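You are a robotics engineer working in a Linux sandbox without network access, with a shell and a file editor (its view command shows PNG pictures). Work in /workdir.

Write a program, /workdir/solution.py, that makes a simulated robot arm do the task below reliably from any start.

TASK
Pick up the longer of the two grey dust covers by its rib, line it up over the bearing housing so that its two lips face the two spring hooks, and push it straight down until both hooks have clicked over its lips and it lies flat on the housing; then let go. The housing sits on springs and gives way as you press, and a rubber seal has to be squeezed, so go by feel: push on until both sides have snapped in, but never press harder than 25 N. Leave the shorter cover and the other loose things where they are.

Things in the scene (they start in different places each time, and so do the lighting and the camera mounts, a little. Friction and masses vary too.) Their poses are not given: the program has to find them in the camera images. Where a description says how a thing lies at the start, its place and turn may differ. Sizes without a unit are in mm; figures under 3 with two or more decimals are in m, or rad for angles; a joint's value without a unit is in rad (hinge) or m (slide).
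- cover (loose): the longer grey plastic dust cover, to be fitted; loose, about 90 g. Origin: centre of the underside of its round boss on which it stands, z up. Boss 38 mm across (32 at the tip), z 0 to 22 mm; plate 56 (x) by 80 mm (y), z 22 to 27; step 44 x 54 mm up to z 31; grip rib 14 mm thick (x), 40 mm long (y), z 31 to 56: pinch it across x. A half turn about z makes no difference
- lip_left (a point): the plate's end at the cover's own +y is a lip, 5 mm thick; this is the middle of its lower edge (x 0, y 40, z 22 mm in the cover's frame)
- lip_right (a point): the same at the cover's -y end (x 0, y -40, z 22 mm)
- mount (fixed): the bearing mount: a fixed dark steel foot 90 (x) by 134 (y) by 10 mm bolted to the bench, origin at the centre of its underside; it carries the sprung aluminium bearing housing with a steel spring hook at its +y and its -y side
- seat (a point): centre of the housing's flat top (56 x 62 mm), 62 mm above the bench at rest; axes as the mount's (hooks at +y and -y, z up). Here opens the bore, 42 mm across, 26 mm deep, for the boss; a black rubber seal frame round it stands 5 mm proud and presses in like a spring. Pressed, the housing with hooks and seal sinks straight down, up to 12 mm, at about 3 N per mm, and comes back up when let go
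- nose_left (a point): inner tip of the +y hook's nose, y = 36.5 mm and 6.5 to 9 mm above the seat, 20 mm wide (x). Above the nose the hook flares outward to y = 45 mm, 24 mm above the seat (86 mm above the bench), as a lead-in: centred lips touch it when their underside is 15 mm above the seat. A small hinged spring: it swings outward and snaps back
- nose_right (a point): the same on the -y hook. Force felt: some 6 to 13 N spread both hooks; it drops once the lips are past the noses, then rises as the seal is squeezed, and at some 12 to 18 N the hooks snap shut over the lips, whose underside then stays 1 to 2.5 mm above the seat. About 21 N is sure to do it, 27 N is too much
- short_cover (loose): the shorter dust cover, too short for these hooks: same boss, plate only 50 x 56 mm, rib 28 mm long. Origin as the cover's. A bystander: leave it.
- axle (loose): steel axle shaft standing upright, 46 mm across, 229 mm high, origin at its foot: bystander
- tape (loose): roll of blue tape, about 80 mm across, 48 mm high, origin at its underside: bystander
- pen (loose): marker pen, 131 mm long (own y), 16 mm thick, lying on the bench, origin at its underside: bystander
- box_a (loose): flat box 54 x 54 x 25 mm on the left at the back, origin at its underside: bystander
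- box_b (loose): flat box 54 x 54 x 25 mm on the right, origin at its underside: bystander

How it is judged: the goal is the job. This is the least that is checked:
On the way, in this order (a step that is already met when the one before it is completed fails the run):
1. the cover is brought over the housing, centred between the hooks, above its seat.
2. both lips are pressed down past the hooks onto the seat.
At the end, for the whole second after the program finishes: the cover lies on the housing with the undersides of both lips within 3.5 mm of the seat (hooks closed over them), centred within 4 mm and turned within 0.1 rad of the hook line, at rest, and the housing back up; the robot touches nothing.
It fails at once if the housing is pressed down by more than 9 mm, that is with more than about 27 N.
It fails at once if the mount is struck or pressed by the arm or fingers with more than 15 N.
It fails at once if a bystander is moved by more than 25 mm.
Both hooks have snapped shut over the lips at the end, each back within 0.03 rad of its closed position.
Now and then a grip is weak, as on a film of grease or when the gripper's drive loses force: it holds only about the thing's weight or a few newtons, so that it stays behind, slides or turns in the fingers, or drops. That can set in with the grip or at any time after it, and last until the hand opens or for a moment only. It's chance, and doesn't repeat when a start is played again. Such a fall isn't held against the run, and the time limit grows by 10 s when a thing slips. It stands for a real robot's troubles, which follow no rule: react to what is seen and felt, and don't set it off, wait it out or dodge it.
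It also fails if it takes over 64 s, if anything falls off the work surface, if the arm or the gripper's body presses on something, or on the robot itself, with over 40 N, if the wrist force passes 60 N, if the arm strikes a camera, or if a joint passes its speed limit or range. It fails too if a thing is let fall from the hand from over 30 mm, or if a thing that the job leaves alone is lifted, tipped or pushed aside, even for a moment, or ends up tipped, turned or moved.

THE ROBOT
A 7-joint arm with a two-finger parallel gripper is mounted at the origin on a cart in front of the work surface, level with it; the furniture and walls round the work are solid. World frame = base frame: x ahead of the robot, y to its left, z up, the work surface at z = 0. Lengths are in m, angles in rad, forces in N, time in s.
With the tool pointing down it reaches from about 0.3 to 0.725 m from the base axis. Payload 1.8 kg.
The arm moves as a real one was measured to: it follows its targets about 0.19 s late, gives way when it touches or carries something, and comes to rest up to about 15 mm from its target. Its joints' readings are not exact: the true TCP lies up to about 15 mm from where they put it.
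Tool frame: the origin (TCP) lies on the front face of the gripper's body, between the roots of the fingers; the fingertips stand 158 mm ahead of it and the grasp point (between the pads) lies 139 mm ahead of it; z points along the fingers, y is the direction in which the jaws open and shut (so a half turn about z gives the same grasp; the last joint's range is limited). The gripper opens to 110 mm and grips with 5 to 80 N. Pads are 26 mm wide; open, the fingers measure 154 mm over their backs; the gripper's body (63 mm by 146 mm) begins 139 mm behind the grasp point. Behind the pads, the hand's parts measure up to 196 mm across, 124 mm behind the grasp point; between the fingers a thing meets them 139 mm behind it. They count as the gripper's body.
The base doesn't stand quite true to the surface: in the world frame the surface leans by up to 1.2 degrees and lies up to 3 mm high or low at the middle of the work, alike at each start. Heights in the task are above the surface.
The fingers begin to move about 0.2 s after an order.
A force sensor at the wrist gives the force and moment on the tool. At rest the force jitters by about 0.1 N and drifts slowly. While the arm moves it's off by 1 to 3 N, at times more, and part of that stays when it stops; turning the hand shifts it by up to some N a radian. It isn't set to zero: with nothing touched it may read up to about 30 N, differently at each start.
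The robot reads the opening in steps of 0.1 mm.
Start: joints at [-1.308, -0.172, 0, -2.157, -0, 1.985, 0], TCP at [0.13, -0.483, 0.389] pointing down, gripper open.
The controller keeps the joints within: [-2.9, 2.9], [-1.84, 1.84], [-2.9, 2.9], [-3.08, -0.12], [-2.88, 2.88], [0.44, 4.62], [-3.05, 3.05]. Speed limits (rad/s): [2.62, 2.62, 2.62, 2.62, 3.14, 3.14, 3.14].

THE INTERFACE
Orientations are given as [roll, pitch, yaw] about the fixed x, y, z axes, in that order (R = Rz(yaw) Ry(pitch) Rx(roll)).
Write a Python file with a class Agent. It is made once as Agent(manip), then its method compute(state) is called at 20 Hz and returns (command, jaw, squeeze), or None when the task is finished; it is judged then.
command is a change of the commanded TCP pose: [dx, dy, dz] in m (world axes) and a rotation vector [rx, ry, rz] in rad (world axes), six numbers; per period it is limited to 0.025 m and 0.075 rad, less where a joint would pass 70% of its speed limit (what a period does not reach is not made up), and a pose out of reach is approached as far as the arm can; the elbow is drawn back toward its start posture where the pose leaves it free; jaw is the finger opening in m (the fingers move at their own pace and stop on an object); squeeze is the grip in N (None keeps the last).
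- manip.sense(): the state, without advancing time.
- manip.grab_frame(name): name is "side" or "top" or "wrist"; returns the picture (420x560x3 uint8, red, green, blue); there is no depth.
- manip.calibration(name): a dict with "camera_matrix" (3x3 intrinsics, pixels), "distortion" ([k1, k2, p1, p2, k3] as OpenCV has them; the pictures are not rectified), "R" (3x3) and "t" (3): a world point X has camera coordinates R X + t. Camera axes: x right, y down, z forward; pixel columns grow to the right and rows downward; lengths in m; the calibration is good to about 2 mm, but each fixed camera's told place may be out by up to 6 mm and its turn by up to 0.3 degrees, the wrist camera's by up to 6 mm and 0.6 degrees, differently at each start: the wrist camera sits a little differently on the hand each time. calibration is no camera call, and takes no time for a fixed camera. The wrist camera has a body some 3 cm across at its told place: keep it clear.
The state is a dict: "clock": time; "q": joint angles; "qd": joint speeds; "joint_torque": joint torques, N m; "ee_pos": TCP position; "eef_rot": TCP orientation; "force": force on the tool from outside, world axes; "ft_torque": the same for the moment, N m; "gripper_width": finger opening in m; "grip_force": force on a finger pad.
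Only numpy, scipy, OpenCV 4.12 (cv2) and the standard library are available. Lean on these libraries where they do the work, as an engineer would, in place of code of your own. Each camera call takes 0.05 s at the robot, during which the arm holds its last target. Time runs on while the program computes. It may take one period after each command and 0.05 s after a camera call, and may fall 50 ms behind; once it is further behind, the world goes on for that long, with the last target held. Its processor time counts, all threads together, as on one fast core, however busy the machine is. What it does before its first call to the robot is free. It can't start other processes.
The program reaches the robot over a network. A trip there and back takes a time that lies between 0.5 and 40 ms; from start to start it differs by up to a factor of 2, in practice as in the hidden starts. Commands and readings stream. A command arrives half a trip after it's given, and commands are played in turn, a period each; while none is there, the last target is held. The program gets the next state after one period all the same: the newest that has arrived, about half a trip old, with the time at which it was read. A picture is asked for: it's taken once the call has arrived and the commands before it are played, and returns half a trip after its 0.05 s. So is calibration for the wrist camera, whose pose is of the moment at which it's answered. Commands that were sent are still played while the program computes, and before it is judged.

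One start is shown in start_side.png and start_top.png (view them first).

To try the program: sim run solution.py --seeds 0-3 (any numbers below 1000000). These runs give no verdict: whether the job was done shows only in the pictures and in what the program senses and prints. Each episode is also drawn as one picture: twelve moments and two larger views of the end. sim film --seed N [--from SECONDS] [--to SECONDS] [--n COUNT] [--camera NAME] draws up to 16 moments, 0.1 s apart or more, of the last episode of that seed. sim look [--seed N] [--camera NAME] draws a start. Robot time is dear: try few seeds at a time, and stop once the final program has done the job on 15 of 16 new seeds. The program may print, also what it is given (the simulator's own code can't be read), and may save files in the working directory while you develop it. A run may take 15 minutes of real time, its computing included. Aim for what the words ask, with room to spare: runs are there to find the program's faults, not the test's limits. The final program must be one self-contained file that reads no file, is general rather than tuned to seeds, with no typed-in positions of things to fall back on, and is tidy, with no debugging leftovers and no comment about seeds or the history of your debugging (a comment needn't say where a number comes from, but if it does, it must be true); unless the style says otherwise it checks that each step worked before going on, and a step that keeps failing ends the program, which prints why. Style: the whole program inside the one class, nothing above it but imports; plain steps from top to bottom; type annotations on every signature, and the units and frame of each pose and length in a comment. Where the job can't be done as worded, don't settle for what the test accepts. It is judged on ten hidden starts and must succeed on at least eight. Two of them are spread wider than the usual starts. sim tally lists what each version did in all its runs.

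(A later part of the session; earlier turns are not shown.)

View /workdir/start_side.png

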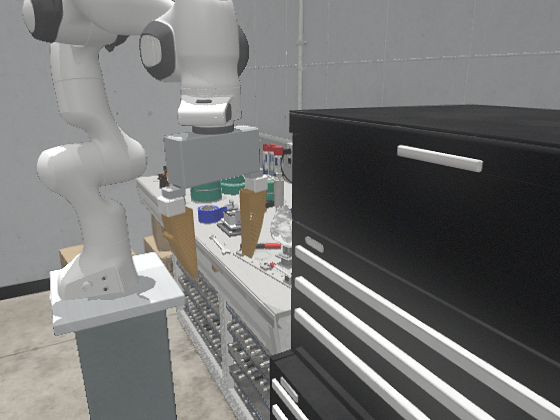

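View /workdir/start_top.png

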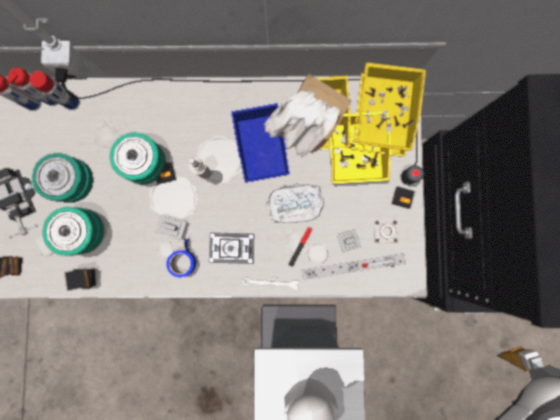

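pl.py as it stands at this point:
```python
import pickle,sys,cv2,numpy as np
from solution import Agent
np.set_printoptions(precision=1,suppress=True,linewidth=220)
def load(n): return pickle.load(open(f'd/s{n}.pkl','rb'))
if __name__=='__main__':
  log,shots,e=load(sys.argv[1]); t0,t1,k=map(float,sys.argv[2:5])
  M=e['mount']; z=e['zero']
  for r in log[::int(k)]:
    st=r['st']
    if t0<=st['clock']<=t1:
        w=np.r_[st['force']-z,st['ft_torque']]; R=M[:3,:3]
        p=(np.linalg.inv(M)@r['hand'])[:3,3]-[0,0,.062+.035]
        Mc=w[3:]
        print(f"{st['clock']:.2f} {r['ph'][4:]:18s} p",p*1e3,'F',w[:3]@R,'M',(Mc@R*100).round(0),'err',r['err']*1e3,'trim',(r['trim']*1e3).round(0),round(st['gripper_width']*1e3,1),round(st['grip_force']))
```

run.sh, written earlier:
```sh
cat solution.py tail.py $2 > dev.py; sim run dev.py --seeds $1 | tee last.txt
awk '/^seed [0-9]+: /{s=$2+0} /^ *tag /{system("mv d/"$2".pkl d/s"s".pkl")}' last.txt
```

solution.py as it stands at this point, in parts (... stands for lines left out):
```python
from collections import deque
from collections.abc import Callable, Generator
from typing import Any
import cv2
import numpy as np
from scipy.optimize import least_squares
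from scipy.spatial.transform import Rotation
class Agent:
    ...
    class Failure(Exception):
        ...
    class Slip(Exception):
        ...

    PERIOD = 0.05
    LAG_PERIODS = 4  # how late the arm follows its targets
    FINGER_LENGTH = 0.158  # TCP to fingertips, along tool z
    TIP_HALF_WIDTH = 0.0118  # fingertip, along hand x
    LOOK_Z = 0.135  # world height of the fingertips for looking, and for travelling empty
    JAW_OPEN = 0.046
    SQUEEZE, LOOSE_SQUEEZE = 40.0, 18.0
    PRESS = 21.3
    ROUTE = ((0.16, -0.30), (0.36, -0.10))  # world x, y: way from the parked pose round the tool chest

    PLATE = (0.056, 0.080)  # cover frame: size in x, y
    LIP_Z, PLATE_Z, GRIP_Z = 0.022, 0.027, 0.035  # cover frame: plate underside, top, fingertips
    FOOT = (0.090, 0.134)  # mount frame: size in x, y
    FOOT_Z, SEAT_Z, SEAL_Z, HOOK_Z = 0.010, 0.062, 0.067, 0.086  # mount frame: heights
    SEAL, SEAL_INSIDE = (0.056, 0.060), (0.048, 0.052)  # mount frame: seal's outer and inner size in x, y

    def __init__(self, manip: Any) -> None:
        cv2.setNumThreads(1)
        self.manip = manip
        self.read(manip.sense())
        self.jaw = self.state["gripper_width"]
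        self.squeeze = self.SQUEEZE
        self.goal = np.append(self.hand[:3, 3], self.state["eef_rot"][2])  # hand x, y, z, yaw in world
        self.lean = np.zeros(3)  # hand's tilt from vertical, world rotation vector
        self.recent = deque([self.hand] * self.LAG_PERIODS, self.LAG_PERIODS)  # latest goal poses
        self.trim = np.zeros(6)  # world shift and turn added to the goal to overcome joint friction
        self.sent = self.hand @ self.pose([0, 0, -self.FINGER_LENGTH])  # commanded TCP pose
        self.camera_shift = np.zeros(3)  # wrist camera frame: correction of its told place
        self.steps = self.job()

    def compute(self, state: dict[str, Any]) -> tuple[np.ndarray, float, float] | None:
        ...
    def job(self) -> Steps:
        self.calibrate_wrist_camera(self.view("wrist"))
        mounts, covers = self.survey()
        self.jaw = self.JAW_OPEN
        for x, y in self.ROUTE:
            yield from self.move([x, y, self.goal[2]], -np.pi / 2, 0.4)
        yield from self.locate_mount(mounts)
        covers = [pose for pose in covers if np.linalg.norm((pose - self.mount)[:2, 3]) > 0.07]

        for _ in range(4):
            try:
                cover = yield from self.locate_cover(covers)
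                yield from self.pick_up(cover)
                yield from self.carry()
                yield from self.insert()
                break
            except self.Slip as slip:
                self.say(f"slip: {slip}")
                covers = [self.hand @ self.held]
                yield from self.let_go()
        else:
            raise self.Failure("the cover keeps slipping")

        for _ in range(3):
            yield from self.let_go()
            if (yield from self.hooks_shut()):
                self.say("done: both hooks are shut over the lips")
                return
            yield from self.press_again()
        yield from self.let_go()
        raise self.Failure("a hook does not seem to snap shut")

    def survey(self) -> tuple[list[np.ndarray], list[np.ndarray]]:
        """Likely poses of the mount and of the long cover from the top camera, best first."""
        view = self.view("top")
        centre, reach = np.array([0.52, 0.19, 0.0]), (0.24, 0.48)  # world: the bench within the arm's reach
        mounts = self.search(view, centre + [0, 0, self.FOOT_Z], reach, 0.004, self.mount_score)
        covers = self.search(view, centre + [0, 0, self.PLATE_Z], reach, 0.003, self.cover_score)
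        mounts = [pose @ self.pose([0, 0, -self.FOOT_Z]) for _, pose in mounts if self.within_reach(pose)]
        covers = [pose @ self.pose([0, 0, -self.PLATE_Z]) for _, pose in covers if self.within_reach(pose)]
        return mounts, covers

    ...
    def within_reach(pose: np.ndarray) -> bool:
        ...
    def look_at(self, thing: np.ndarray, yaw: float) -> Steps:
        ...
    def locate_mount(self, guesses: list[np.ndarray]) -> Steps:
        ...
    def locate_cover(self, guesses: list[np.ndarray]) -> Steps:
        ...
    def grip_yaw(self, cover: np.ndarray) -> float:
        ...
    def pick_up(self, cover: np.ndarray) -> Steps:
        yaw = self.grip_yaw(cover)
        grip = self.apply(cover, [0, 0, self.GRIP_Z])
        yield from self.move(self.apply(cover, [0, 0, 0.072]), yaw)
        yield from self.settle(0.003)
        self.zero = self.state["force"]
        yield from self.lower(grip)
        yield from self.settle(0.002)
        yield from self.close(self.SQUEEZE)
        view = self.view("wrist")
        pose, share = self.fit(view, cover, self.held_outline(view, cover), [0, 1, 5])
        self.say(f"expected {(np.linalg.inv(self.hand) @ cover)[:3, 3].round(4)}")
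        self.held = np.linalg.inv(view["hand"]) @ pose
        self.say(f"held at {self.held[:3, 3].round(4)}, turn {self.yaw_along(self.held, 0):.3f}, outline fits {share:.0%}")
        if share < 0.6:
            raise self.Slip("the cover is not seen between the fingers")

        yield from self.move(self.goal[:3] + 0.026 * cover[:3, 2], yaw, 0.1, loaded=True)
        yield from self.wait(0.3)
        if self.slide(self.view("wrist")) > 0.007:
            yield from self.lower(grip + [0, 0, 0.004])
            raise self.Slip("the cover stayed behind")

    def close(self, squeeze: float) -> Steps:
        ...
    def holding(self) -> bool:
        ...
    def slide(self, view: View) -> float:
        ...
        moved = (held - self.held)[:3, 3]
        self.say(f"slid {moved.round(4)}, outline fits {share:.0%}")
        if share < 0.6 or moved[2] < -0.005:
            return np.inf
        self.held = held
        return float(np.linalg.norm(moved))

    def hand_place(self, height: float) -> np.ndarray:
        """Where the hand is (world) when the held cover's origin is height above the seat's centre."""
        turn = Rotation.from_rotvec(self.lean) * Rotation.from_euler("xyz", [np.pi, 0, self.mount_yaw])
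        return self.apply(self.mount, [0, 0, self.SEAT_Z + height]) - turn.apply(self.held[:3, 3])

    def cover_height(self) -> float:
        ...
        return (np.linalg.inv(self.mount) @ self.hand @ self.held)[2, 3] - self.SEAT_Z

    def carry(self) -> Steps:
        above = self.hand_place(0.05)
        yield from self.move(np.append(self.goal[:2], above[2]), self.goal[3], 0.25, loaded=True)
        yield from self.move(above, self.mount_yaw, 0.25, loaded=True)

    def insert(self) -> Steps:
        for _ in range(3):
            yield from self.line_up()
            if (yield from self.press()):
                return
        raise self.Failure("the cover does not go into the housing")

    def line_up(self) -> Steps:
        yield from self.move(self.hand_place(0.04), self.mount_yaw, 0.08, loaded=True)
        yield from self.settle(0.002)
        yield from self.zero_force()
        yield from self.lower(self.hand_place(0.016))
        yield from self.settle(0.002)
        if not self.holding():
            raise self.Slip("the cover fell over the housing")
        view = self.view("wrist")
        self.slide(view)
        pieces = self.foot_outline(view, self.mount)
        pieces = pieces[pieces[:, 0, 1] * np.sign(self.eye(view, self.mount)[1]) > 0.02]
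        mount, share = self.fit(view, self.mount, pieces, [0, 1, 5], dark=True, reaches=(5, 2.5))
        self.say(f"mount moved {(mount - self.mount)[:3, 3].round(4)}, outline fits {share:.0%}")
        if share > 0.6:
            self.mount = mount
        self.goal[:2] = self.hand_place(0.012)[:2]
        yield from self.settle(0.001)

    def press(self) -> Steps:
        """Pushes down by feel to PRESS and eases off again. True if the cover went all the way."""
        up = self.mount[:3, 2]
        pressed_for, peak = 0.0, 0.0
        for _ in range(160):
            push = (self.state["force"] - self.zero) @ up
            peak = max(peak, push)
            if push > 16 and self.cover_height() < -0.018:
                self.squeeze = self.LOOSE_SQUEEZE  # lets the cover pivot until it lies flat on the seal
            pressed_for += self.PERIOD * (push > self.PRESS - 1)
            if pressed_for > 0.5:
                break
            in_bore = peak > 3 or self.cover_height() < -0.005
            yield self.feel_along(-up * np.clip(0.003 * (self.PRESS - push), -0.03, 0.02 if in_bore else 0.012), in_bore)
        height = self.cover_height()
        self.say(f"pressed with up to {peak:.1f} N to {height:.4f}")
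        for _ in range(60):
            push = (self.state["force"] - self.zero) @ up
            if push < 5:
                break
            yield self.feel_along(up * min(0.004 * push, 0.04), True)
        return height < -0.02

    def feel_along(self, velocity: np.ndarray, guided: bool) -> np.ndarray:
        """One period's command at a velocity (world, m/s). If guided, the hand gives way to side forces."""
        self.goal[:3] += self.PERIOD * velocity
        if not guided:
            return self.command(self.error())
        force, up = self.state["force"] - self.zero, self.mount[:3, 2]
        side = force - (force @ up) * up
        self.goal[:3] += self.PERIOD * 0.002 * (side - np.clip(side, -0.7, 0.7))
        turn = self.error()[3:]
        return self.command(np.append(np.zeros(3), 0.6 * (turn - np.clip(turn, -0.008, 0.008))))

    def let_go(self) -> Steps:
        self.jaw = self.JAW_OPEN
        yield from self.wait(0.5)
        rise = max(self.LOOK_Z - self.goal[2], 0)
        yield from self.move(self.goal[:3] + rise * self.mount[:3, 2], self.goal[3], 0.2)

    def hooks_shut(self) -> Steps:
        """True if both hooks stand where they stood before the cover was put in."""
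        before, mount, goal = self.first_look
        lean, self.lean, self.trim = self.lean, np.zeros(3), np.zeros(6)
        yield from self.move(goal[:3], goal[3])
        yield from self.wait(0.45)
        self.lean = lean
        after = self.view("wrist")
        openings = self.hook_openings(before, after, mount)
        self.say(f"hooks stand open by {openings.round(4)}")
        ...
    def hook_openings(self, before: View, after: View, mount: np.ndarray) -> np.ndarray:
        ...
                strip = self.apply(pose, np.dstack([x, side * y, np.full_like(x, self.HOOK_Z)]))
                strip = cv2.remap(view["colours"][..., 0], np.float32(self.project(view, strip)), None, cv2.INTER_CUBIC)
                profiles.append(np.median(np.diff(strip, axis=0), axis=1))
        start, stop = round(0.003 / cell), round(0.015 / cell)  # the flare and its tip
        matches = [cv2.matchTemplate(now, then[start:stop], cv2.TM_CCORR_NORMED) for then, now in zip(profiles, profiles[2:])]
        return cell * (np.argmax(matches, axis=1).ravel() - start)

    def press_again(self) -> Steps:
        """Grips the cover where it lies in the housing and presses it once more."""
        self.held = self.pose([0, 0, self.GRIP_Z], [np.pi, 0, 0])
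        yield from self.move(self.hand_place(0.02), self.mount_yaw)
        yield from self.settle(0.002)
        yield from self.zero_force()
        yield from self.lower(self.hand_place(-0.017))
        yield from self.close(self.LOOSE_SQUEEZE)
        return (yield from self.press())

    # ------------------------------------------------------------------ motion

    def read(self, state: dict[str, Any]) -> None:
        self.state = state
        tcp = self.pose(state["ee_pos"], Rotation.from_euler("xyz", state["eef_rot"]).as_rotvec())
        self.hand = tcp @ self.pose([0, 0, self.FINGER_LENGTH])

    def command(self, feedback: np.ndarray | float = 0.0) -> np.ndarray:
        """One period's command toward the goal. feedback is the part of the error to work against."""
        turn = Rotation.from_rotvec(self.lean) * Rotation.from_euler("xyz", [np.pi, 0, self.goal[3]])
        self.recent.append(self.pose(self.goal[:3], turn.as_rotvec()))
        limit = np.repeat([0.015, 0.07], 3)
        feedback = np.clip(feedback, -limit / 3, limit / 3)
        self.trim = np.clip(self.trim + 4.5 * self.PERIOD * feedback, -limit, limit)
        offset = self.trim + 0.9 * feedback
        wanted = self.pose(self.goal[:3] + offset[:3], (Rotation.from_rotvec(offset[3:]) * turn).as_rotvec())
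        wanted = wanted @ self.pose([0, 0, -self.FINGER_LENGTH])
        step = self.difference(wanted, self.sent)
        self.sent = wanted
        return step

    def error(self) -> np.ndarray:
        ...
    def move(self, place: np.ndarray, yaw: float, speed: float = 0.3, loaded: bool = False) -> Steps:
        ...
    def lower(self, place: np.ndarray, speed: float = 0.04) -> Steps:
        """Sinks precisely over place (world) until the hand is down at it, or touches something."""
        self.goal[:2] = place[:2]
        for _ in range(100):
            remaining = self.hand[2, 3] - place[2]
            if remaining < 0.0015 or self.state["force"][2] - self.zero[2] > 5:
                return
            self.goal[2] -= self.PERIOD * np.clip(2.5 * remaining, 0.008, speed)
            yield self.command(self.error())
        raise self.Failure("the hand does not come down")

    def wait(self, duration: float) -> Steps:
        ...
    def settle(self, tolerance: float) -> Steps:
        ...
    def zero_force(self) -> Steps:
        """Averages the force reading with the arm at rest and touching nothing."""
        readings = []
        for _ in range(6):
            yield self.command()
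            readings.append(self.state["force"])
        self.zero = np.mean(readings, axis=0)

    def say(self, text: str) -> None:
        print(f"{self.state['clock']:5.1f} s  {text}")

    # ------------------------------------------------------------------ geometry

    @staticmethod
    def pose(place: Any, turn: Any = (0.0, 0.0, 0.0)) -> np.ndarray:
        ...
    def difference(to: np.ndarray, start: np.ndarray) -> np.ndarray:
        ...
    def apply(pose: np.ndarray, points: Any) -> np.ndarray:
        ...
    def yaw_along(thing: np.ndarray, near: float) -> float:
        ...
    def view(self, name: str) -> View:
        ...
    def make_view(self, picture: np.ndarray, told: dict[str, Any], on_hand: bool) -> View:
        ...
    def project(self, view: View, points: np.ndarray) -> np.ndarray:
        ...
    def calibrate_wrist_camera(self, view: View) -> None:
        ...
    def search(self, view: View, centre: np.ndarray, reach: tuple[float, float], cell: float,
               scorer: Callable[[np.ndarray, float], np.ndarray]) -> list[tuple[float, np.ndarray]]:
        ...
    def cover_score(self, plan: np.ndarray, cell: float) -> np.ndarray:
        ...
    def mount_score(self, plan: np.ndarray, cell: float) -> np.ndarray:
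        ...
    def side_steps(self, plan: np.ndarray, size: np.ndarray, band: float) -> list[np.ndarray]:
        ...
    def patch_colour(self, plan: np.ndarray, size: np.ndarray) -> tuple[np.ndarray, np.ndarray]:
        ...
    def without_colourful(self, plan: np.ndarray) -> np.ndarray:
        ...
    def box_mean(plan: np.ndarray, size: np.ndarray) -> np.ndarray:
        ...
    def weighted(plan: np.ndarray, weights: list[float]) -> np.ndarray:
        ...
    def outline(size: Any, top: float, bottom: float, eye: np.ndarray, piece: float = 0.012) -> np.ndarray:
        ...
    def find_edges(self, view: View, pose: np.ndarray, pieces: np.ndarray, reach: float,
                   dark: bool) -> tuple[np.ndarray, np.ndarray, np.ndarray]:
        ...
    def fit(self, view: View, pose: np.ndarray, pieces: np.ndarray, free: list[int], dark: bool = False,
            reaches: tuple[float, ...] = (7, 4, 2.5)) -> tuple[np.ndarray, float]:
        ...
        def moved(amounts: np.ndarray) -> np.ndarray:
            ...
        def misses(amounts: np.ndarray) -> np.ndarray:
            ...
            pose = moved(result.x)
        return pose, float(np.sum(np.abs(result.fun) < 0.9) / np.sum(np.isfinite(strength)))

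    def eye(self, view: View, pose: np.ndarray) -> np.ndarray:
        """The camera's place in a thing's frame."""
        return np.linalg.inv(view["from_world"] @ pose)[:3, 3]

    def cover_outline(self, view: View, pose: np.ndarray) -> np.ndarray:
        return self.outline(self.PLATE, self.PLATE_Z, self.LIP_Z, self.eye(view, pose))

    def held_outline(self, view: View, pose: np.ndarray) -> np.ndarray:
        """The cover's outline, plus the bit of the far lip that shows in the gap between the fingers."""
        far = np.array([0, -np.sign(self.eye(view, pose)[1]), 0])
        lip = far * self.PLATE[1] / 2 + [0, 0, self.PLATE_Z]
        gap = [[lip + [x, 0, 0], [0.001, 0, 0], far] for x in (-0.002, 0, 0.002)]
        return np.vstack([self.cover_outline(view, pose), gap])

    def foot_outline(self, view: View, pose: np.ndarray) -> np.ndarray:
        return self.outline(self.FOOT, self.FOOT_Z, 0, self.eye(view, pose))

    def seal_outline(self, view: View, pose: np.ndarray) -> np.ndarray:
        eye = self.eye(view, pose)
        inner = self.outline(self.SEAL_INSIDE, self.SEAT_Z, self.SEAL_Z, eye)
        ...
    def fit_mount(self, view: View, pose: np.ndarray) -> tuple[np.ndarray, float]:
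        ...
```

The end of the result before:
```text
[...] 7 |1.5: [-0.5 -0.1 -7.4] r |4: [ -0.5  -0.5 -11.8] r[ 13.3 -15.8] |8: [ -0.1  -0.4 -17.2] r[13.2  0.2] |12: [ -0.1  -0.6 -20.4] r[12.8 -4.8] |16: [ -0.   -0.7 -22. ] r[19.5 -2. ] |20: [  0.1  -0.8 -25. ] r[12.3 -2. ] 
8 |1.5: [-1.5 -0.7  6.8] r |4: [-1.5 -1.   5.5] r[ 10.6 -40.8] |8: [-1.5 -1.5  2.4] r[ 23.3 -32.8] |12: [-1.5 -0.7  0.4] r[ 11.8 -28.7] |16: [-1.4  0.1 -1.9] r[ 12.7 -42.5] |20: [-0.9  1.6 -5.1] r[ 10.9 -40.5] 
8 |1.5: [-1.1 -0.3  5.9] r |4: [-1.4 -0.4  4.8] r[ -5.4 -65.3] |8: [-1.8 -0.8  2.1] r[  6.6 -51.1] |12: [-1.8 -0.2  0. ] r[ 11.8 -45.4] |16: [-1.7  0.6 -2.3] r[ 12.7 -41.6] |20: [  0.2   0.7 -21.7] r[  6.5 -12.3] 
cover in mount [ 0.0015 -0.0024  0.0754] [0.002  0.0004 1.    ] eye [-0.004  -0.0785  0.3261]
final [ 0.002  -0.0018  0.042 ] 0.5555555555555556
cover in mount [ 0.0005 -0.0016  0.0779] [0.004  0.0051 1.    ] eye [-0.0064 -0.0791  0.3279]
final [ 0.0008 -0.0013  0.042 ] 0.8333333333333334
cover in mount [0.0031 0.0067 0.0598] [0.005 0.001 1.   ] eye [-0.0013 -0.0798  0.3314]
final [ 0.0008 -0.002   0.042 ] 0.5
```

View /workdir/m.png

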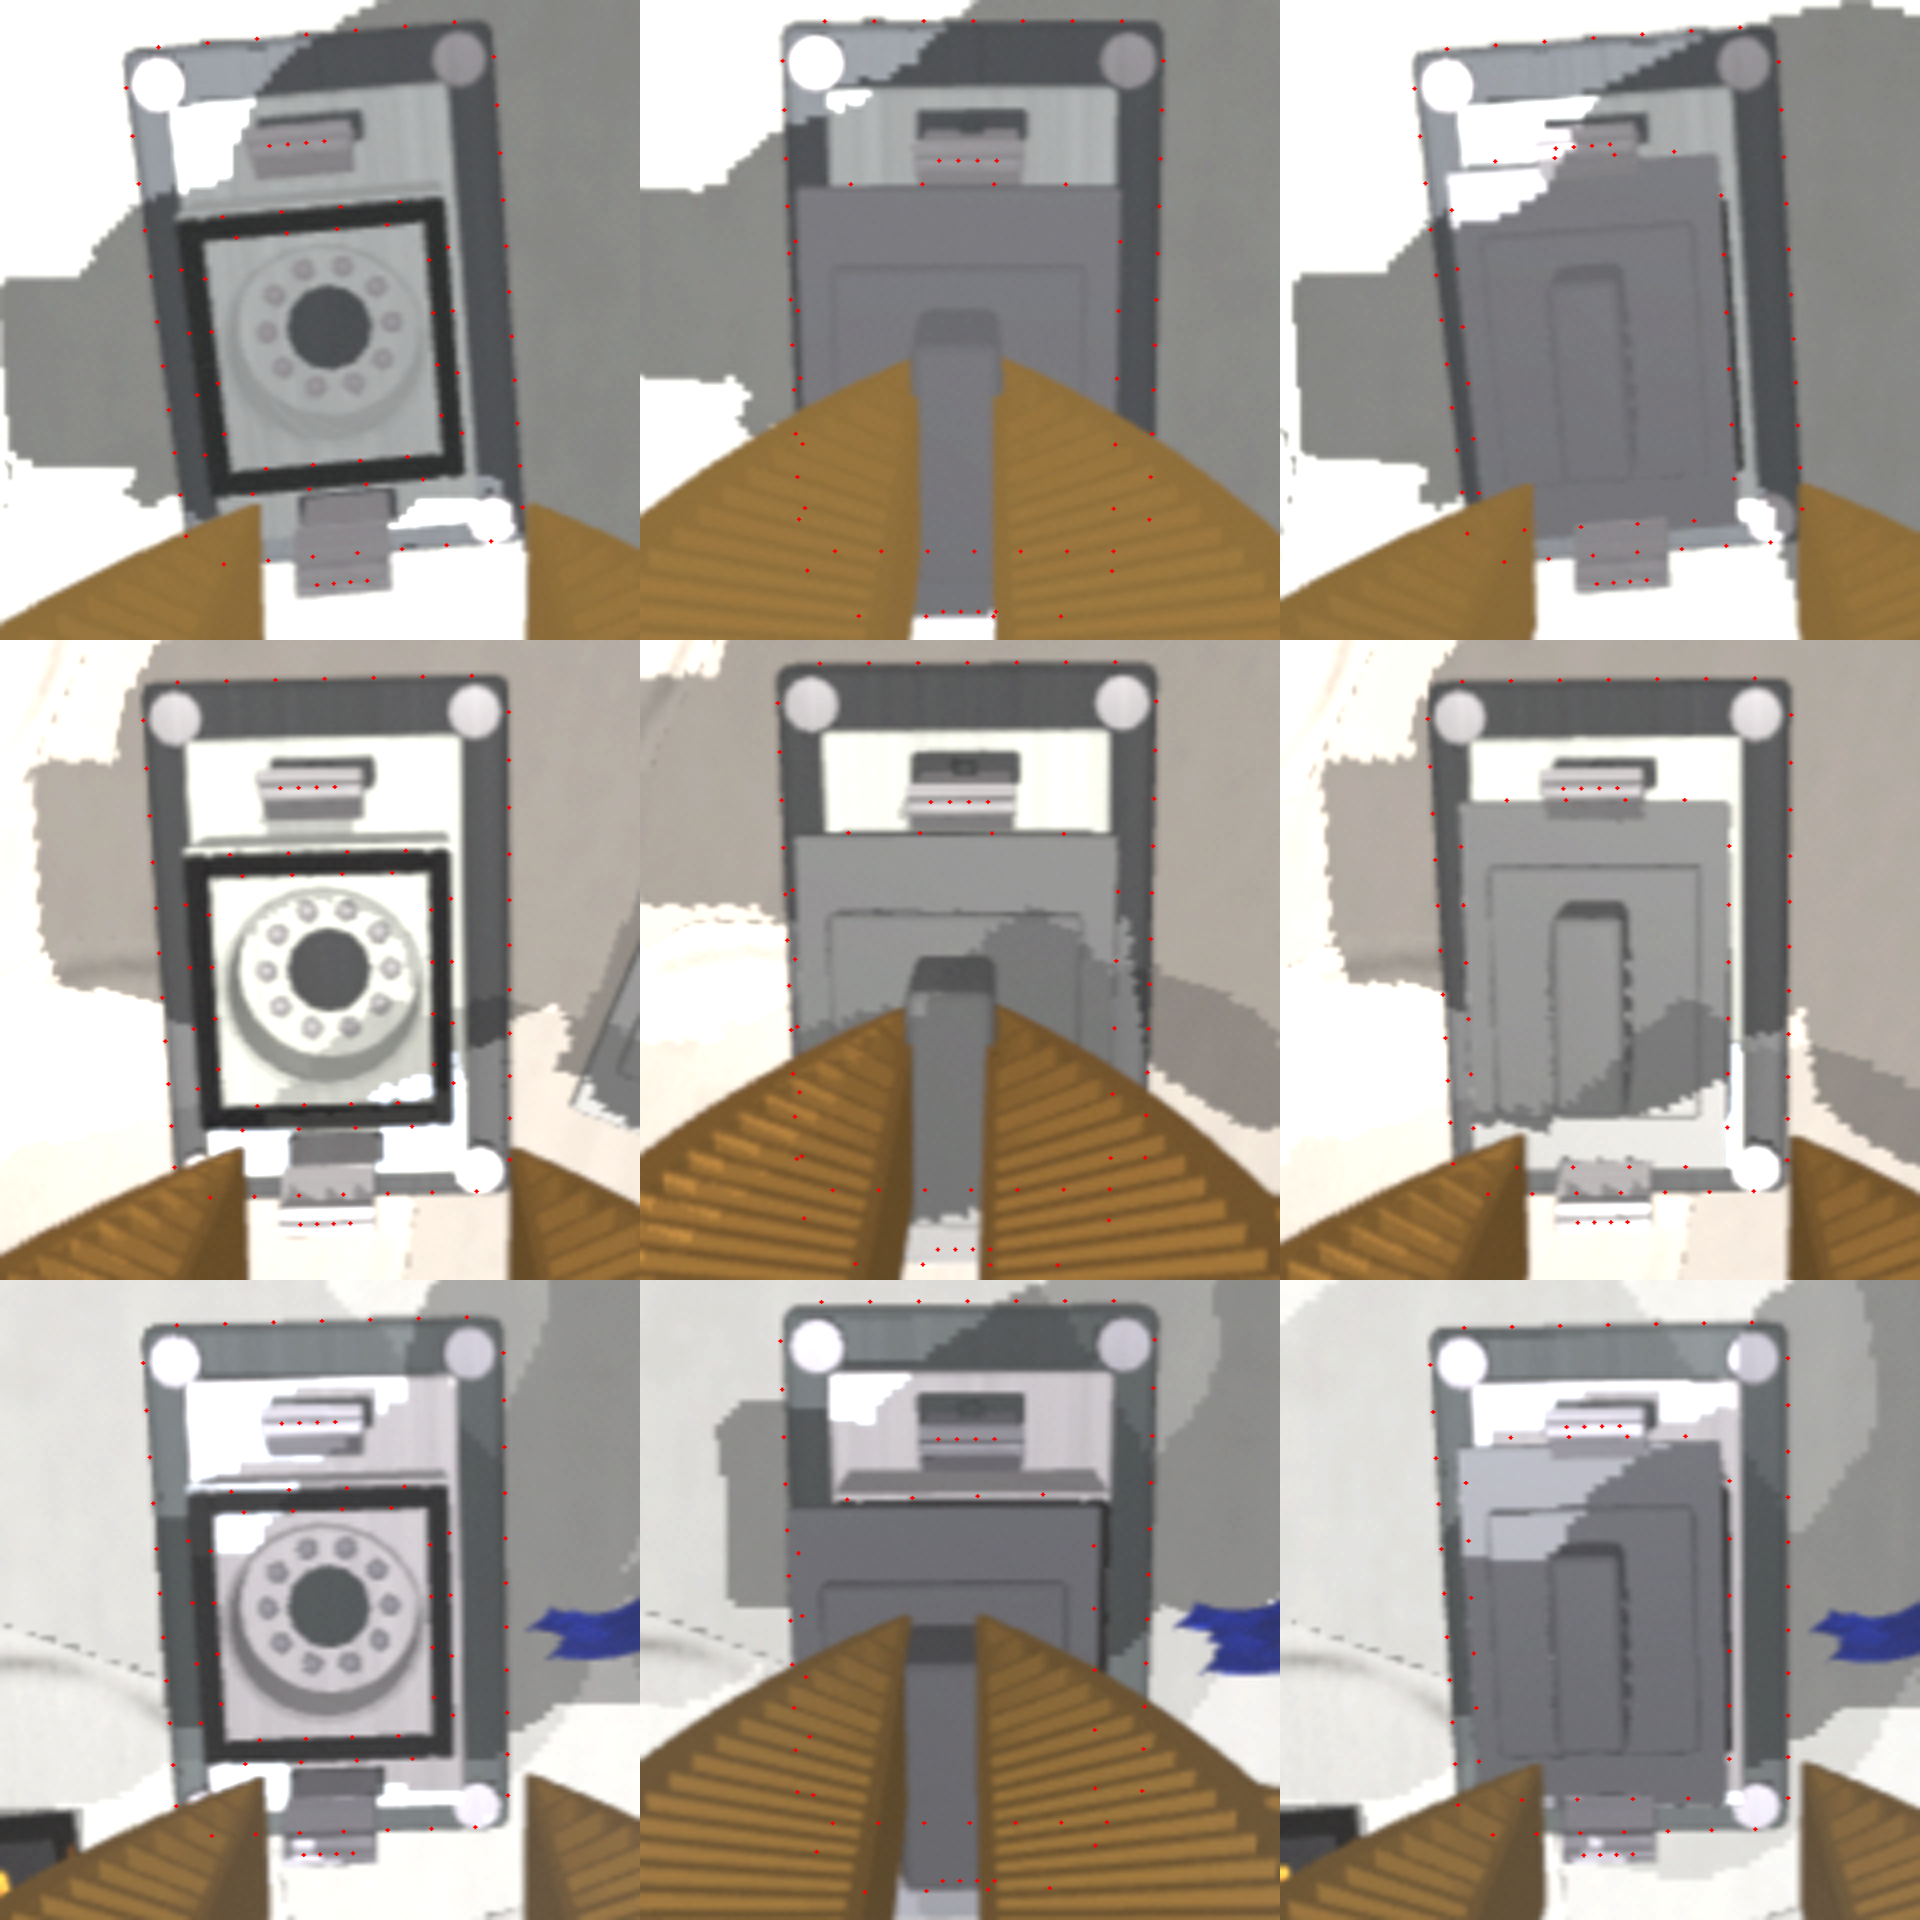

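```bash
cd /workdir; python3 - <<'E'
s=open('solution.py').read()
s=s.replace('''        self.trim = np.clip(self.trim + 4.5 * self.PERIOD * feedback, -limit, limit)
        offset = self.trim + 0.9 * feedback
''','''        swing = np.array([-self.goal[1], self.goal[0], 0, 0, 0, 0]) / np.hypot(*self.goal[:2])
        swing *= swing @ feedback  # round the base the arm has little friction, and rings if steered hard
        self.trim = np.clip(self.trim + self.PERIOD * (4.5 * (feedback - swing) + 1.8 * swing), -limit, limit)
        offset = self.trim + 0.9 * (feedback - swing)
''').replace("feedback = np.clip(feedback, -limit / 3, limit / 3)","feedback = np.clip(feedback * np.ones(6), -limit / 3, limit / 3)")
open('solution.py','w').write(s)
E
cat > x1.py <<'E'
_B2=Agent
class Agent(_B2):
    def insert(s):
        yield from s.line_up()
        sg=np.sign(s.mount[:3,1]@s.hand[:3,0])
        for ox,oy in ((0,0),(0,-1.5),(0,-3),(0,1.5),(0,3),(0,4.5),(2.5,1)):
            off=s.mount[:3,:3]@[ox*1e-3*sg,oy*1e-3*sg,0]
            yield from s.move(s.hand_place(.018)+off,s.mount_yaw,.08)
            yield from s.settle(.001)
            for i in range(100):
                F=s.state['force']-s.zero
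                if F[2]>3: break
                s.goal[2]-=.0007; yield s.command(s.error())
            p=(np.linalg.inv(s.mount)@s.hand@s.held)[:3,3]*[sg,sg,1]-[0,0,.062]
            s.say(f'offset {ox,oy} contact at {(p*1e3).round(1)} F {F.round(1)} M {s.state["ft_torque"].round(2)}')
            s.view('wrist')
        raise s.Failure('experiment over')
E
bash run.sh 8 x1.py; python3 - <<'E'
from pl import *
sh=load(8)[1][6:]
im=[cv2.resize(np.ascontiguousarray(s[1][130:340,205:335,::-1]),None,fx=3.6,fy=3.6,interpolation=cv2.INTER_CUBIC) for s in sh]
cv2.imwrite('m.png',np.vstack([np.hstack(im[:4]),np.hstack(im[4:8])]))
E
```

View /workdir/m.png

```text
seed 8: ran (36.18 s, 0.64 s of it while the program computed)
  peaks (forces smoothed over 0.04 s; joint_speed as a share of its limit): {'wrist_N': 4.52, 'joint_speed': 0.42}
  printed:
    tag 218659_234
      5.1 s  mount at [ 0.5841  0.3222 -0.0007], up [-0.031  0.03   0.999], outline fits 95%
      6.4 s  cover at [0.4847 0.3067 0.0017], outline fits 90%
      9.9 s  expected [0.0014 0.0007 0.0346]
      9.9 s  held at [-0.0014 -0.      0.0346], turn 0.007, outline fits 100%
     10.7 s  slid [ 0.0004 -0.     -0.0015], outline fits 100%
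     14.1 s  slid [ 0.001   0.     -0.0019], outline fits 100%
     14.1 s  mount moved [-0.0019  0.0001 -0.0001], outline fits 100%
     16.3 s  offset (0, 0) contact at [ 1.2 -0.8  6.4] F [-0.8 -0.4  3.3] M [0.27 0.18 0.03]
     18.8 s  offset (0, -1.5) contact at [ 1.1 -1.9  6.3] F [-0.   0.3  3.2] M [ 0.42 -0.16  0.01]
     21.3 s  offset (0, -3) contact at [ 1.7 -3.1  6.4] F [-0.4 -0.4  3.3] M [ 0.23 -0.06 -0.  ]
     24.9 s  offset (0, 1.5) contact at [ 0.1  1.2 -5.1] F [-0.2 -0.4  3. ] M [ 0.09 -0.08  0.02]
     28.4 s  offset (0, 3) contact at [ 0.1  1.6 -5.4] F [-0.7 -0.1  3.1] M [ 0.24 -0.03  0.03]
     30.9 s  offset (0, 4.5) contact at [1.2 4.8 6.4] F [-0.7 -0.3  3.2] M [ 0.04  0.06 -0.02]
     34.8 s  offset (2.5, 1) contact at [ 2.8  0.5 -4.9] F [ 0.6 -1.1  3. ] M [-0.14 -0.41  0.02]
     34.9 s  giving up: experiment over
    shift [-0.0014  0.0014 -0.0049]
seed 8 drawn, picture: /workdir/pics/film_13_8.png
1 run
```

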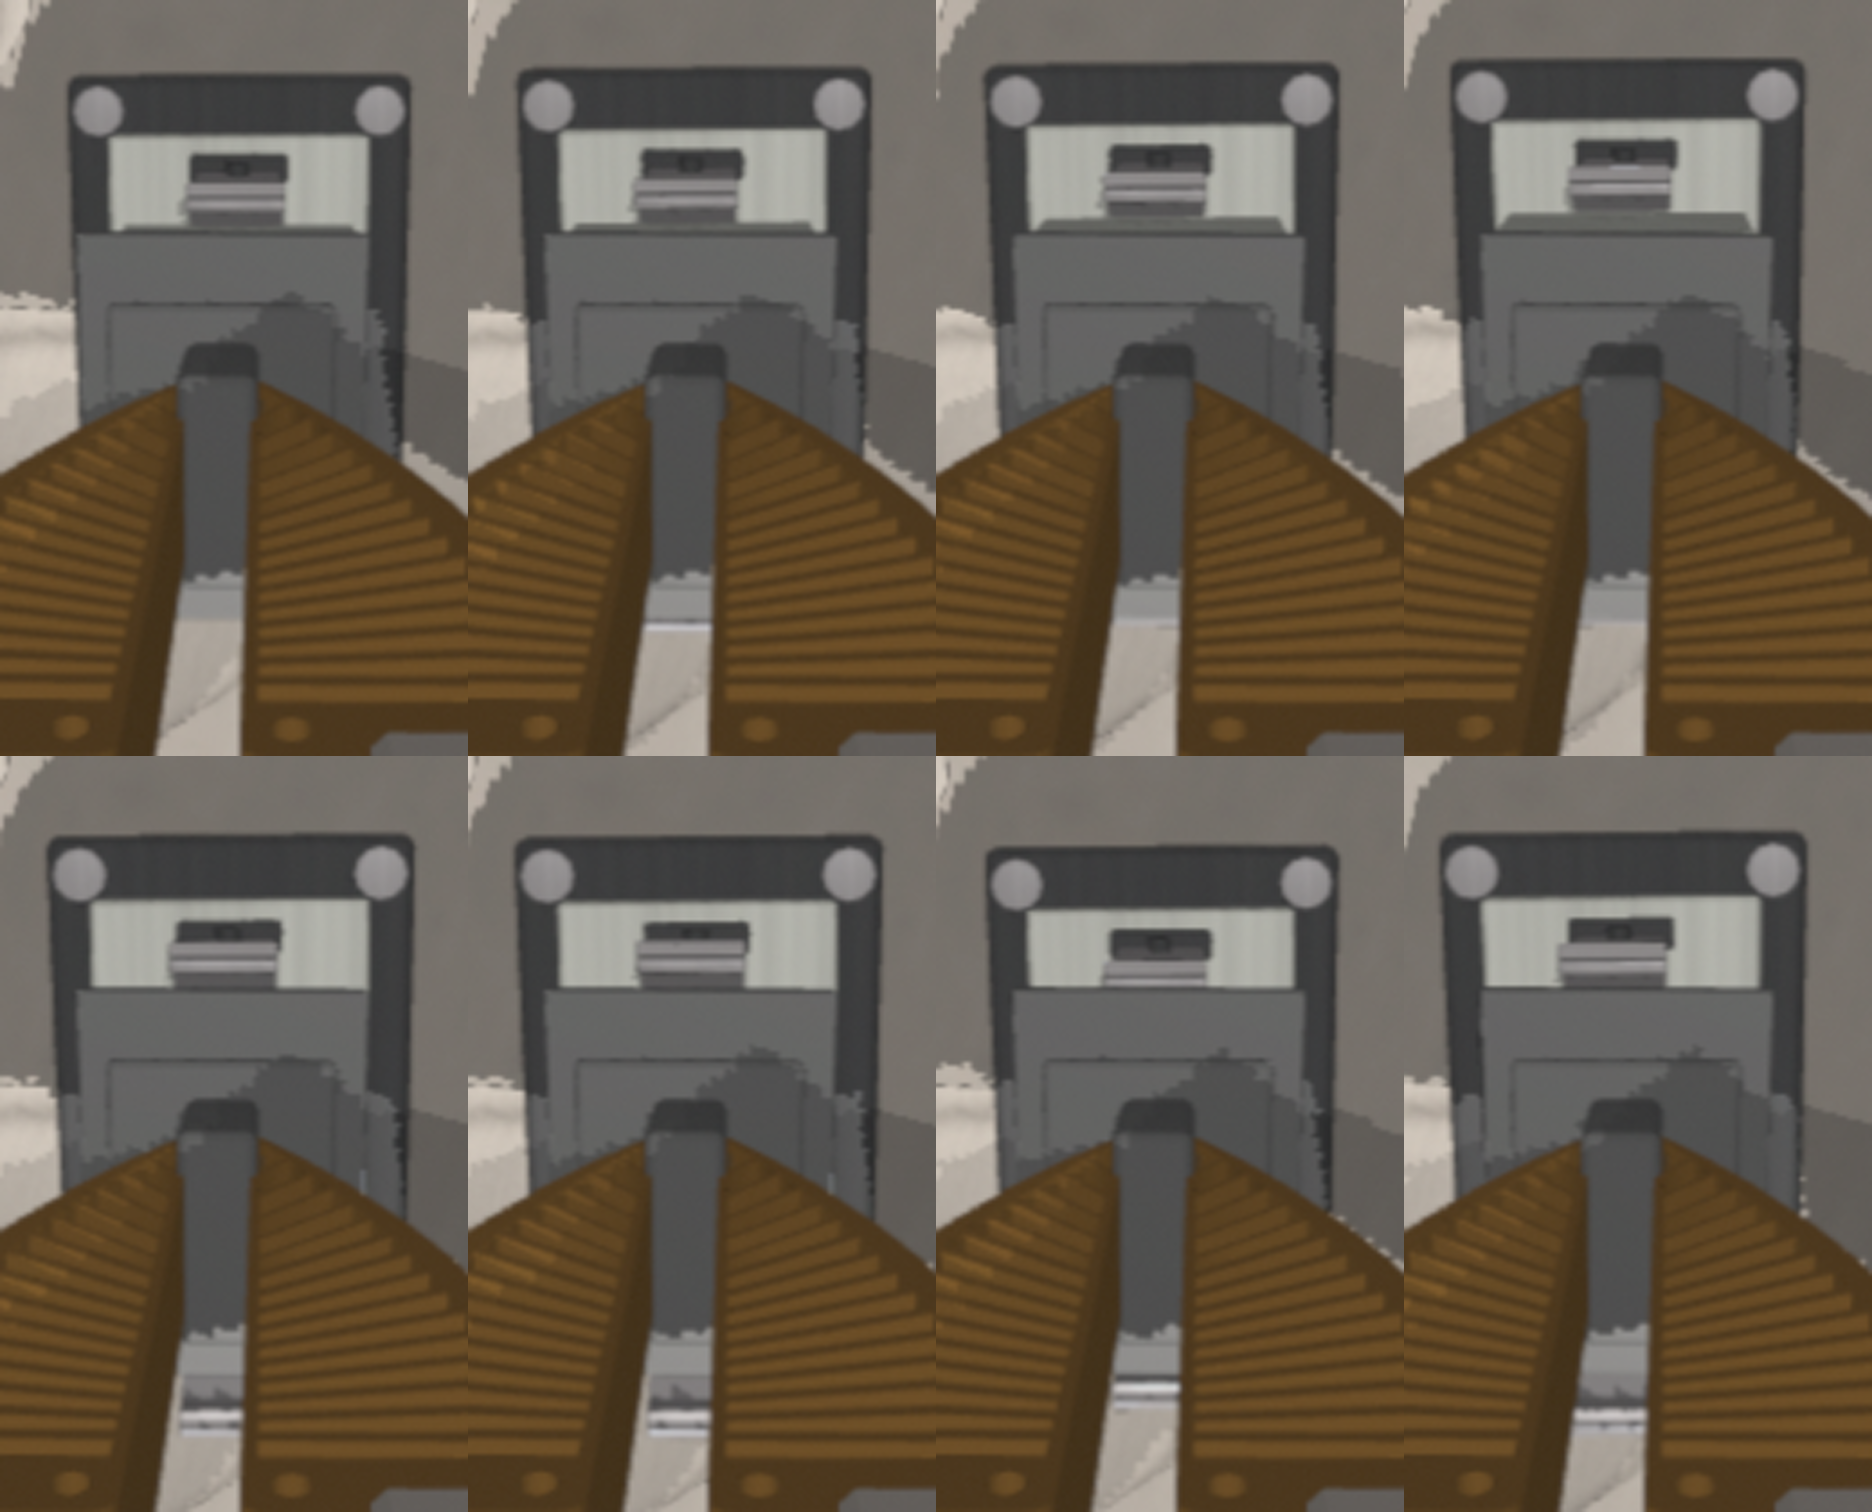

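```bash
cd /workdir; python3 - <<'E'
s=open('solution.py').read()
def rep(a,b,new):
    global s
    i=s.index(a); j=s.index(b,i); s=s[:i]+new+s[j:]
rep("        for _ in range(4):\n            try:","    def survey",'''        in_housing = False
        for _ in range(4):
            try:
                if in_housing:
                    yield from self.grip_in_housing()
                else:
                    cover = yield from self.locate_cover(covers)
                    yield from self.pick_up(cover)
                    yield from self.carry()
                    yield from self.line_up()
                yield from self.insert()
                yield from self.let_go()
                if (yield from self.hooks_shut()):
                    self.say("done: both hooks are shut over the lips")
                    return
                in_housing = True
            except self.Slip as slip:
                self.say(f"slip: {slip}")
                covers = [self.hand @ self.held]
                in_housing = not in_housing and np.linalg.norm((covers[0] - self.mount)[:2, 3]) < 0.012
                yield from self.let_go()
            if self.state["clock"] > self.LAST_TRY:
                break
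        raise self.Failure("no tries or time left, and the cover is not seen to be latched")

''')
rep("        yield from self.close(self.SQUEEZE)\n","    def hand_place",'''        offset = (np.linalg.inv(self.hand) @ cover)[:3, 3]
        self.held = self.pose([offset[0], 0, offset[2]], self.HELD_TURN)
        yield from self.close()
        if not self.measure_hold(self.view("wrist"), 8):
            raise self.Slip("the cover is not seen between the fingers")

        yield from self.move(self.goal[:3] + 0.026 * cover[:3, 2], yaw, 0.1, loaded=True)
        yield from self.wait(0.3)
        if self.has_sunk(self.view("wrist")):
            yield from self.lower(grip + [0, 0, 0.004])
            raise self.Slip("the cover stayed behind")

    def close(self) -> Steps:
        self.jaw, self.squeeze = 0.0, self.SQUEEZE
        yield from self.wait(0.7)
        if not self.holding():
            raise self.Slip("the fingers did not close on the rib")

    def holding(self) -> bool:
        return 0.008 < self.state["gripper_width"] < 0.017

    def measure_hold(self, view: View, reach: float) -> bool:
        """Measures from the near lip how far along the rib the cover is held. False if the lip is not
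        seen within reach pixels of where it should be."""
        pose = view["hand"] @ self.held
        pieces = self.cover_outline(view, pose, 0.008)
        pose, share = self.fit(view, pose, pieces[pieces[:, 2, 1] > 0], [1], reaches=(reach, 2))
        self.say(f"held at {(np.linalg.inv(view['hand']) @ pose)[:3, 3].round(4)} from {self.held[:3, 3].round(4)}, lip fits {share:.0%}")
        if share > 0.6:
            self.held = np.linalg.inv(view["hand"]) @ pose
        return share > 0.6

    def has_sunk(self, view: View) -> bool:
        """Whether the cover has slid down the fingers, which makes it look smaller."""
        pose = view["hand"] @ self.held @ self.pose([0, 0, -0.006])
        pose, share = self.fit(view, pose, self.cover_outline(view, pose, 0.008), [0, 1, 2], reaches=(4, 2))
        sunk = (np.linalg.inv(view["hand"]) @ pose - self.held)[2, 3]
        self.say(f"sunk {sunk:.4f}, outline fits {share:.0%}")
        return not self.holding() or (share > 0.6 and sunk > 0.009)

''')
rep("    def insert(","    def line_up",'''    def insert(self) -> Steps:
        for _ in range(4):
            if (yield from self.press()):
                return
            self.squeeze = self.SQUEEZE
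            yield from self.wait(0.3)
            yield from self.line_up()
        raise self.Failure("the cover does not go into the housing")

''')
s=s.replace("        self.slide(view)\n","        self.measure_hold(view, 3)\n")
s=s.replace("self.apply(self.mount, [0, 0, self.SEAT_Z + height])","self.apply(self.mount, [0, self.aim, self.SEAT_Z + height])")
s=s.replace("        self.steps = self.job()","        self.aim = 0.0  # mount frame, y: correction, found by feel, of where the cover is put\n        self.steps = self.job()")
rep("    def press(self)","    def feel_along",'''    def press(self) -> Steps:
        """Pushes down by feel to PRESS and eases off again. True if the cover went all the way."""
        up, along = self.mount[:3, 2], self.mount[:3, 1]
        loads = deque(maxlen=3)
        touched_at, pressed_for, peak = None, 0.0, 0.0
        for _ in range(200):
            loads.append(self.load())
            push, height = loads[-1][:3] @ up, self.cover_height()
            peak = max(peak, push)
            if touched_at is None and push > 2:
                touched_at = height

            # A lip on a hook's flat top: the load is one-sided and only the housing's springs give.
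            if push > 8 and height > -0.012 and touched_at - height < 0.0008 + push / 1600:
                force, moment = np.mean(loads, axis=0).reshape(2, 3)
                lever = (moment @ np.cross(along, up) - self.SENSOR_HEIGHT * force @ along) / (force @ up)
                if abs(lever) > 0.018:
                    self.say(f"a lip is on top of a hook (load {lever:.3f} m off centre at {height:.4f}); shifting away")
                    self.aim -= np.sign(lever) * 0.002
                    yield from self.ease_off()
                    return False

            # For the last part the fingertips push on the step, so the cover can settle flat on the seal.
            if push > 15:
                self.squeeze = self.LOOSE_SQUEEZE
                self.held[2, 3] = self.STEP_Z
            pressed_for += self.PERIOD * (push > self.PRESS - 1)
            if pressed_for > 0.5:
                break
            guided = touched_at is not None or height < -0.006
            speed = np.clip(0.003 * (self.PRESS - push), -0.03, 0.02 if guided else 0.012)
            yield self.feel_along(-speed * up, guided)
        self.say(f"pressed with up to {peak:.1f} N to {height:.4f}, touched at {touched_at}")
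        yield from self.ease_off()
        return height < -0.019

    def ease_off(self) -> Steps:
        up = self.mount[:3, 2]
        for _ in range(60):
            push = self.load()[:3] @ up
            if push < 5:
                return
            yield self.feel_along(min(0.004 * push, 0.04) * up, True)

''')
s=s.replace('force, up = self.state["force"] - self.zero, self.mount[:3, 2]','force, up = self.load()[:3], self.mount[:3, 2]')
s=s.replace('self.zero = self.state["force"]','self.zero = self.wrench()').replace('self.state["force"][2] - self.zero[2] > 5','self.load()[2] > 5').replace('readings.append(self.state["force"])','readings.append(self.wrench())')
s=s.replace('''    def say(self''','''    def wrench(self) -> np.ndarray:
        return np.concatenate([self.state["force"], self.state["ft_torque"]])

    def load(self) -> np.ndarray:
        """Force (N) and moment (N m) on the tool, world axes, since the last zeroing."""
        return self.wrench() - self.zero

    def say(self''')
rep("    def press_again(","    # ------------------------------------------------------------------ motion",'''    def grip_in_housing(self) -> Steps:
        """Grips the cover where it lies in the housing, without lifting it."""
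        self.held = self.pose([0, 0, self.GRIP_Z], self.HELD_TURN)
        yield from self.move(self.hand_place(0.03), self.mount_yaw)
        yield from self.settle(0.002)
        yield from self.zero_force()
        yield from self.lower(self.hand_place(-0.017))
        yield from self.close()

''')
rep("    def held_outline(","    def foot_outline",'')
s=s.replace('''    def cover_outline(self, view: View, pose: np.ndarray) -> np.ndarray:
        return self.outline(self.PLATE, self.PLATE_Z, self.LIP_Z, self.eye(view, pose))''','''    def cover_outline(self, view: View, pose: np.ndarray, piece: float = 0.012) -> np.ndarray:
        return self.outline(self.PLATE, self.PLATE_Z, self.LIP_Z, self.eye(view, pose), piece)''')
s=s.replace("40.0, 18.0","40.0, 8.0").replace("    PRESS = 21.3\n","""    PRESS = 21.5
    LAST_TRY = 50.0  # no new try is begun after this time
    SENSOR_HEIGHT = 0.32  # force sensor above the held cover's lips
    HELD_TURN = (np.pi / np.sqrt(2), np.pi / np.sqrt(2), 0)  # rotation vector of the held cover in the hand frame
""").replace("LIP_Z, PLATE_Z, GRIP_Z = 0.022, 0.027, 0.035  # cover frame: plate underside, top, fingertips","LIP_Z, PLATE_Z, STEP_Z = 0.022, 0.027, 0.031  # cover frame: plate's underside and top, step's top\n    GRIP_Z = 0.035  # cover frame: height of the fingertips when gripping")
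open('solution.py','w').write(s)
E
sed -i 's/st\[.force.\]-z,st\[.ft_torque.\]\];/st["force"],st["ft_torque"]]-z;/' pl.py
bash run.sh 2,4,8,9,11,14
```

```text
seed 2: ran (36.27 s, 0.77 s of it while the program computed)
  peaks (forces smoothed over 0.04 s; joint_speed as a share of its limit): {'wrist_N': 20.03, 'joint_speed': 0.49}
  printed:
    tag 218874_403
      5.1 s  mount at [ 0.5202  0.313  -0.001 ], up [-0.024  0.022  0.999], outline fits 92%
      7.4 s  cover at [ 0.5309 -0.1539  0.0078], outline fits 95%
     11.1 s  held at [-0.0009  0.      0.0337] from [0.0014 0.     0.0337], lip fits 67%
     11.8 s  sunk 0.0024, outline fits 93%
     18.7 s  held at [-0.0005  0.      0.0337] from [-0.0009  0.      0.0337], lip fits 100%
     18.7 s  mount moved [-0.002   0.001  -0.0001], outline fits 87%
     21.6 s  a lip is on top of a hook (load -0.021 m off centre at -0.0001); shifting away
     25.2 s  held at [-0.0006  0.      0.0337] from [-0.0005  0.      0.0337], lip fits 100%
     25.2 s  mount moved [-0.      0.0001 -0.    ], outline fits 93%
     31.7 s  pressed with up to 21.1 N to -0.0216, touched at -0.006416023858344708
     34.9 s  hooks stand open by [ 0.0002 -0.0002]
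     34.9 s  done: both hooks are shut over the lips
    shift [ 0.0015  0.0034 -0.0016]
seed 4: ran (28.19 s, 0.62 s of it while the program computed)
  peaks (forces smoothed over 0.04 s; joint_speed as a share of its limit): {'wrist_N': 20.39, 'joint_speed': 0.41}
  printed:
    tag 218874_12143
      5.1 s  mount at [ 0.5279  0.32   -0.002 ], up [-0.034  0.024  0.999], outline fits 94%
      6.8 s  cover at [0.4882 0.5213 0.0014], outline fits 100%
     10.5 s  held at [-0.0024  0.      0.0343] from [0.0003 0.     0.0343], lip fits 100%
     11.3 s  sunk 0.0021, outline fits 100%
     16.9 s  held at [-0.002   0.      0.0343] from [-0.0024  0.      0.0343], lip fits 83%
     16.9 s  mount moved [-0.0025  0.0003 -0.0001], outline fits 100%
     23.7 s  pressed with up to 20.9 N to -0.0206, touched at -0.006202935282936459
     26.9 s  hooks stand open by [-0.0002  0.0002]
     26.9 s  done: both hooks are shut over the lips
    shift [-0.     -0.0024 -0.0012]
seed 8: ran (25.88 s, 0.93 s of it while the program computed)
  peaks (forces smoothed over 0.04 s; joint_speed as a share of its limit): {'wrist_N': 19.97, 'joint_speed': 0.42}
  printed:
    tag 218874_234
      5.4 s  mount at [ 0.584   0.3222 -0.0007], up [-0.031  0.03   0.999], outline fits 95%
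      6.7 s  cover at [0.4847 0.3067 0.0015], outline fits 90%
     10.2 s  held at [-0.0013  0.      0.0345] from [0.0004 0.     0.0345], lip fits 100%
     11.0 s  sunk 0.0000, outline fits 100%
     14.4 s  held at [-0.0007  0.      0.0345] from [-0.0013  0.      0.0345], lip fits 83%
     14.4 s  mount moved [-0.0019  0.0002 -0.0001], outline fits 100%
     21.4 s  pressed with up to 20.9 N to -0.0211, touched at -0.006263326644795626
     24.6 s  hooks stand open by [-0.0002  0.0002]
     24.6 s  done: both hooks are shut over the lips
    shift [-0.0014  0.0014 -0.0049]
seed 9: ran (27.86 s, 0.61 s of it while the program computed)
  peaks (forces smoothed over 0.04 s; joint_speed as a share of its limit): {'wrist_N': 20.31, 'joint_speed': 0.42}
  printed:
    tag 218879_5320
      5.0 s  mount at [ 0.5488  0.2778 -0.003 ], up [-0.027  0.032  0.999], outline fits 82%
      6.7 s  cover at [ 0.4558  0.494  -0.003 ], outline fits 100%
     10.2 s  held at [-0.0037  0.      0.0371] from [-0.0001  0.      0.0371], lip fits 100%
     10.9 s  sunk 0.0008, outline fits 93%
     16.6 s  held at [-0.0037  0.      0.0371] from [-0.0037  0.      0.0371], lip fits 100%
     16.6 s  mount moved [-0.0023  0.0008 -0.0001], outline fits 100%
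     23.3 s  pressed with up to 21.0 N to -0.0193, touched at -0.008120592747823431
     26.6 s  hooks stand open by [ 0.0005 -0.0002]
     26.6 s  done: both hooks are shut over the lips
    shift [ 0.0025 -0.0002 -0.0092]
seed 11: ran (9.76 s, 0.84 s of it while the program computed)
  peaks (forces smoothed over 0.04 s; joint_speed as a share of its limit): {'wrist_N': 1.74, 'joint_speed': 0.53}
  printed:
    tag 218923_8019
      4.9 s  mount at [0.5727 0.2001 0.0018], up [-0.032 -0.008  0.999], outline fits 62%
      6.0 s  mount at [0.5571 0.1758 0.0038], up [0.024 0.056 0.998], outline fits 38%
      8.4 s  mount at [0.394 0.588 0.   ], up [0. 0. 1.], outline fits 0%
      8.4 s  giving up: the mount was not found
    shift [ 0.0029  0.0035 -0.0008]
seed 14: ran (32.52 s, 1.19 s of it while the program computed)
  peaks (forces smoothed over 0.04 s; joint_speed as a share of its limit): {'wrist_N': 12.88, 'joint_speed': 0.39}
  printed:
    tag 218926_6632
      5.2 s  mount at [ 0.4623  0.3077 -0.0018], up [-0.04   0.024  0.999], outline fits 97%
      8.3 s  cover at [0.5938 0.342  0.0015], outline fits 100%
     12.2 s  held at [-0.0029 -0.      0.0342] from [-0.0002  0.      0.0342], lip fits 100%
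     12.9 s  sunk 0.0169, outline fits 100%
     13.8 s  slip: the cover stayed behind
     16.0 s  cover at [0.5932 0.338  0.0024], outline fits 100%
     19.3 s  slip: the fingers did not close on the rib
     21.3 s  cover at [0.5932 0.3379 0.0021], outline fits 100%
     24.9 s  slip: the fingers did not close on the rib
     26.9 s  cover at [0.5932 0.3378 0.0025], outline fits 100%
     30.1 s  slip: the fingers did not close on the rib
     31.2 s  giving up: no tries or time left, and the cover is not seen to be latched
    shift [ 0.0009  0.0021 -0.0059]
seed 2 drawn, picture: /workdir/pics/film_19_2.png
seed 4 drawn, picture: /workdir/pics/film_19_4.png
seed 8 drawn, picture: /workdir/pics/film_19_8.png
seed 9 drawn, picture: /workdir/pics/film_19_9.png
seed 11 drawn, picture: /workdir/pics/film_19_11.png
seed 14 drawn, picture: /workdir/pics/film_19_14.png
6 run
```

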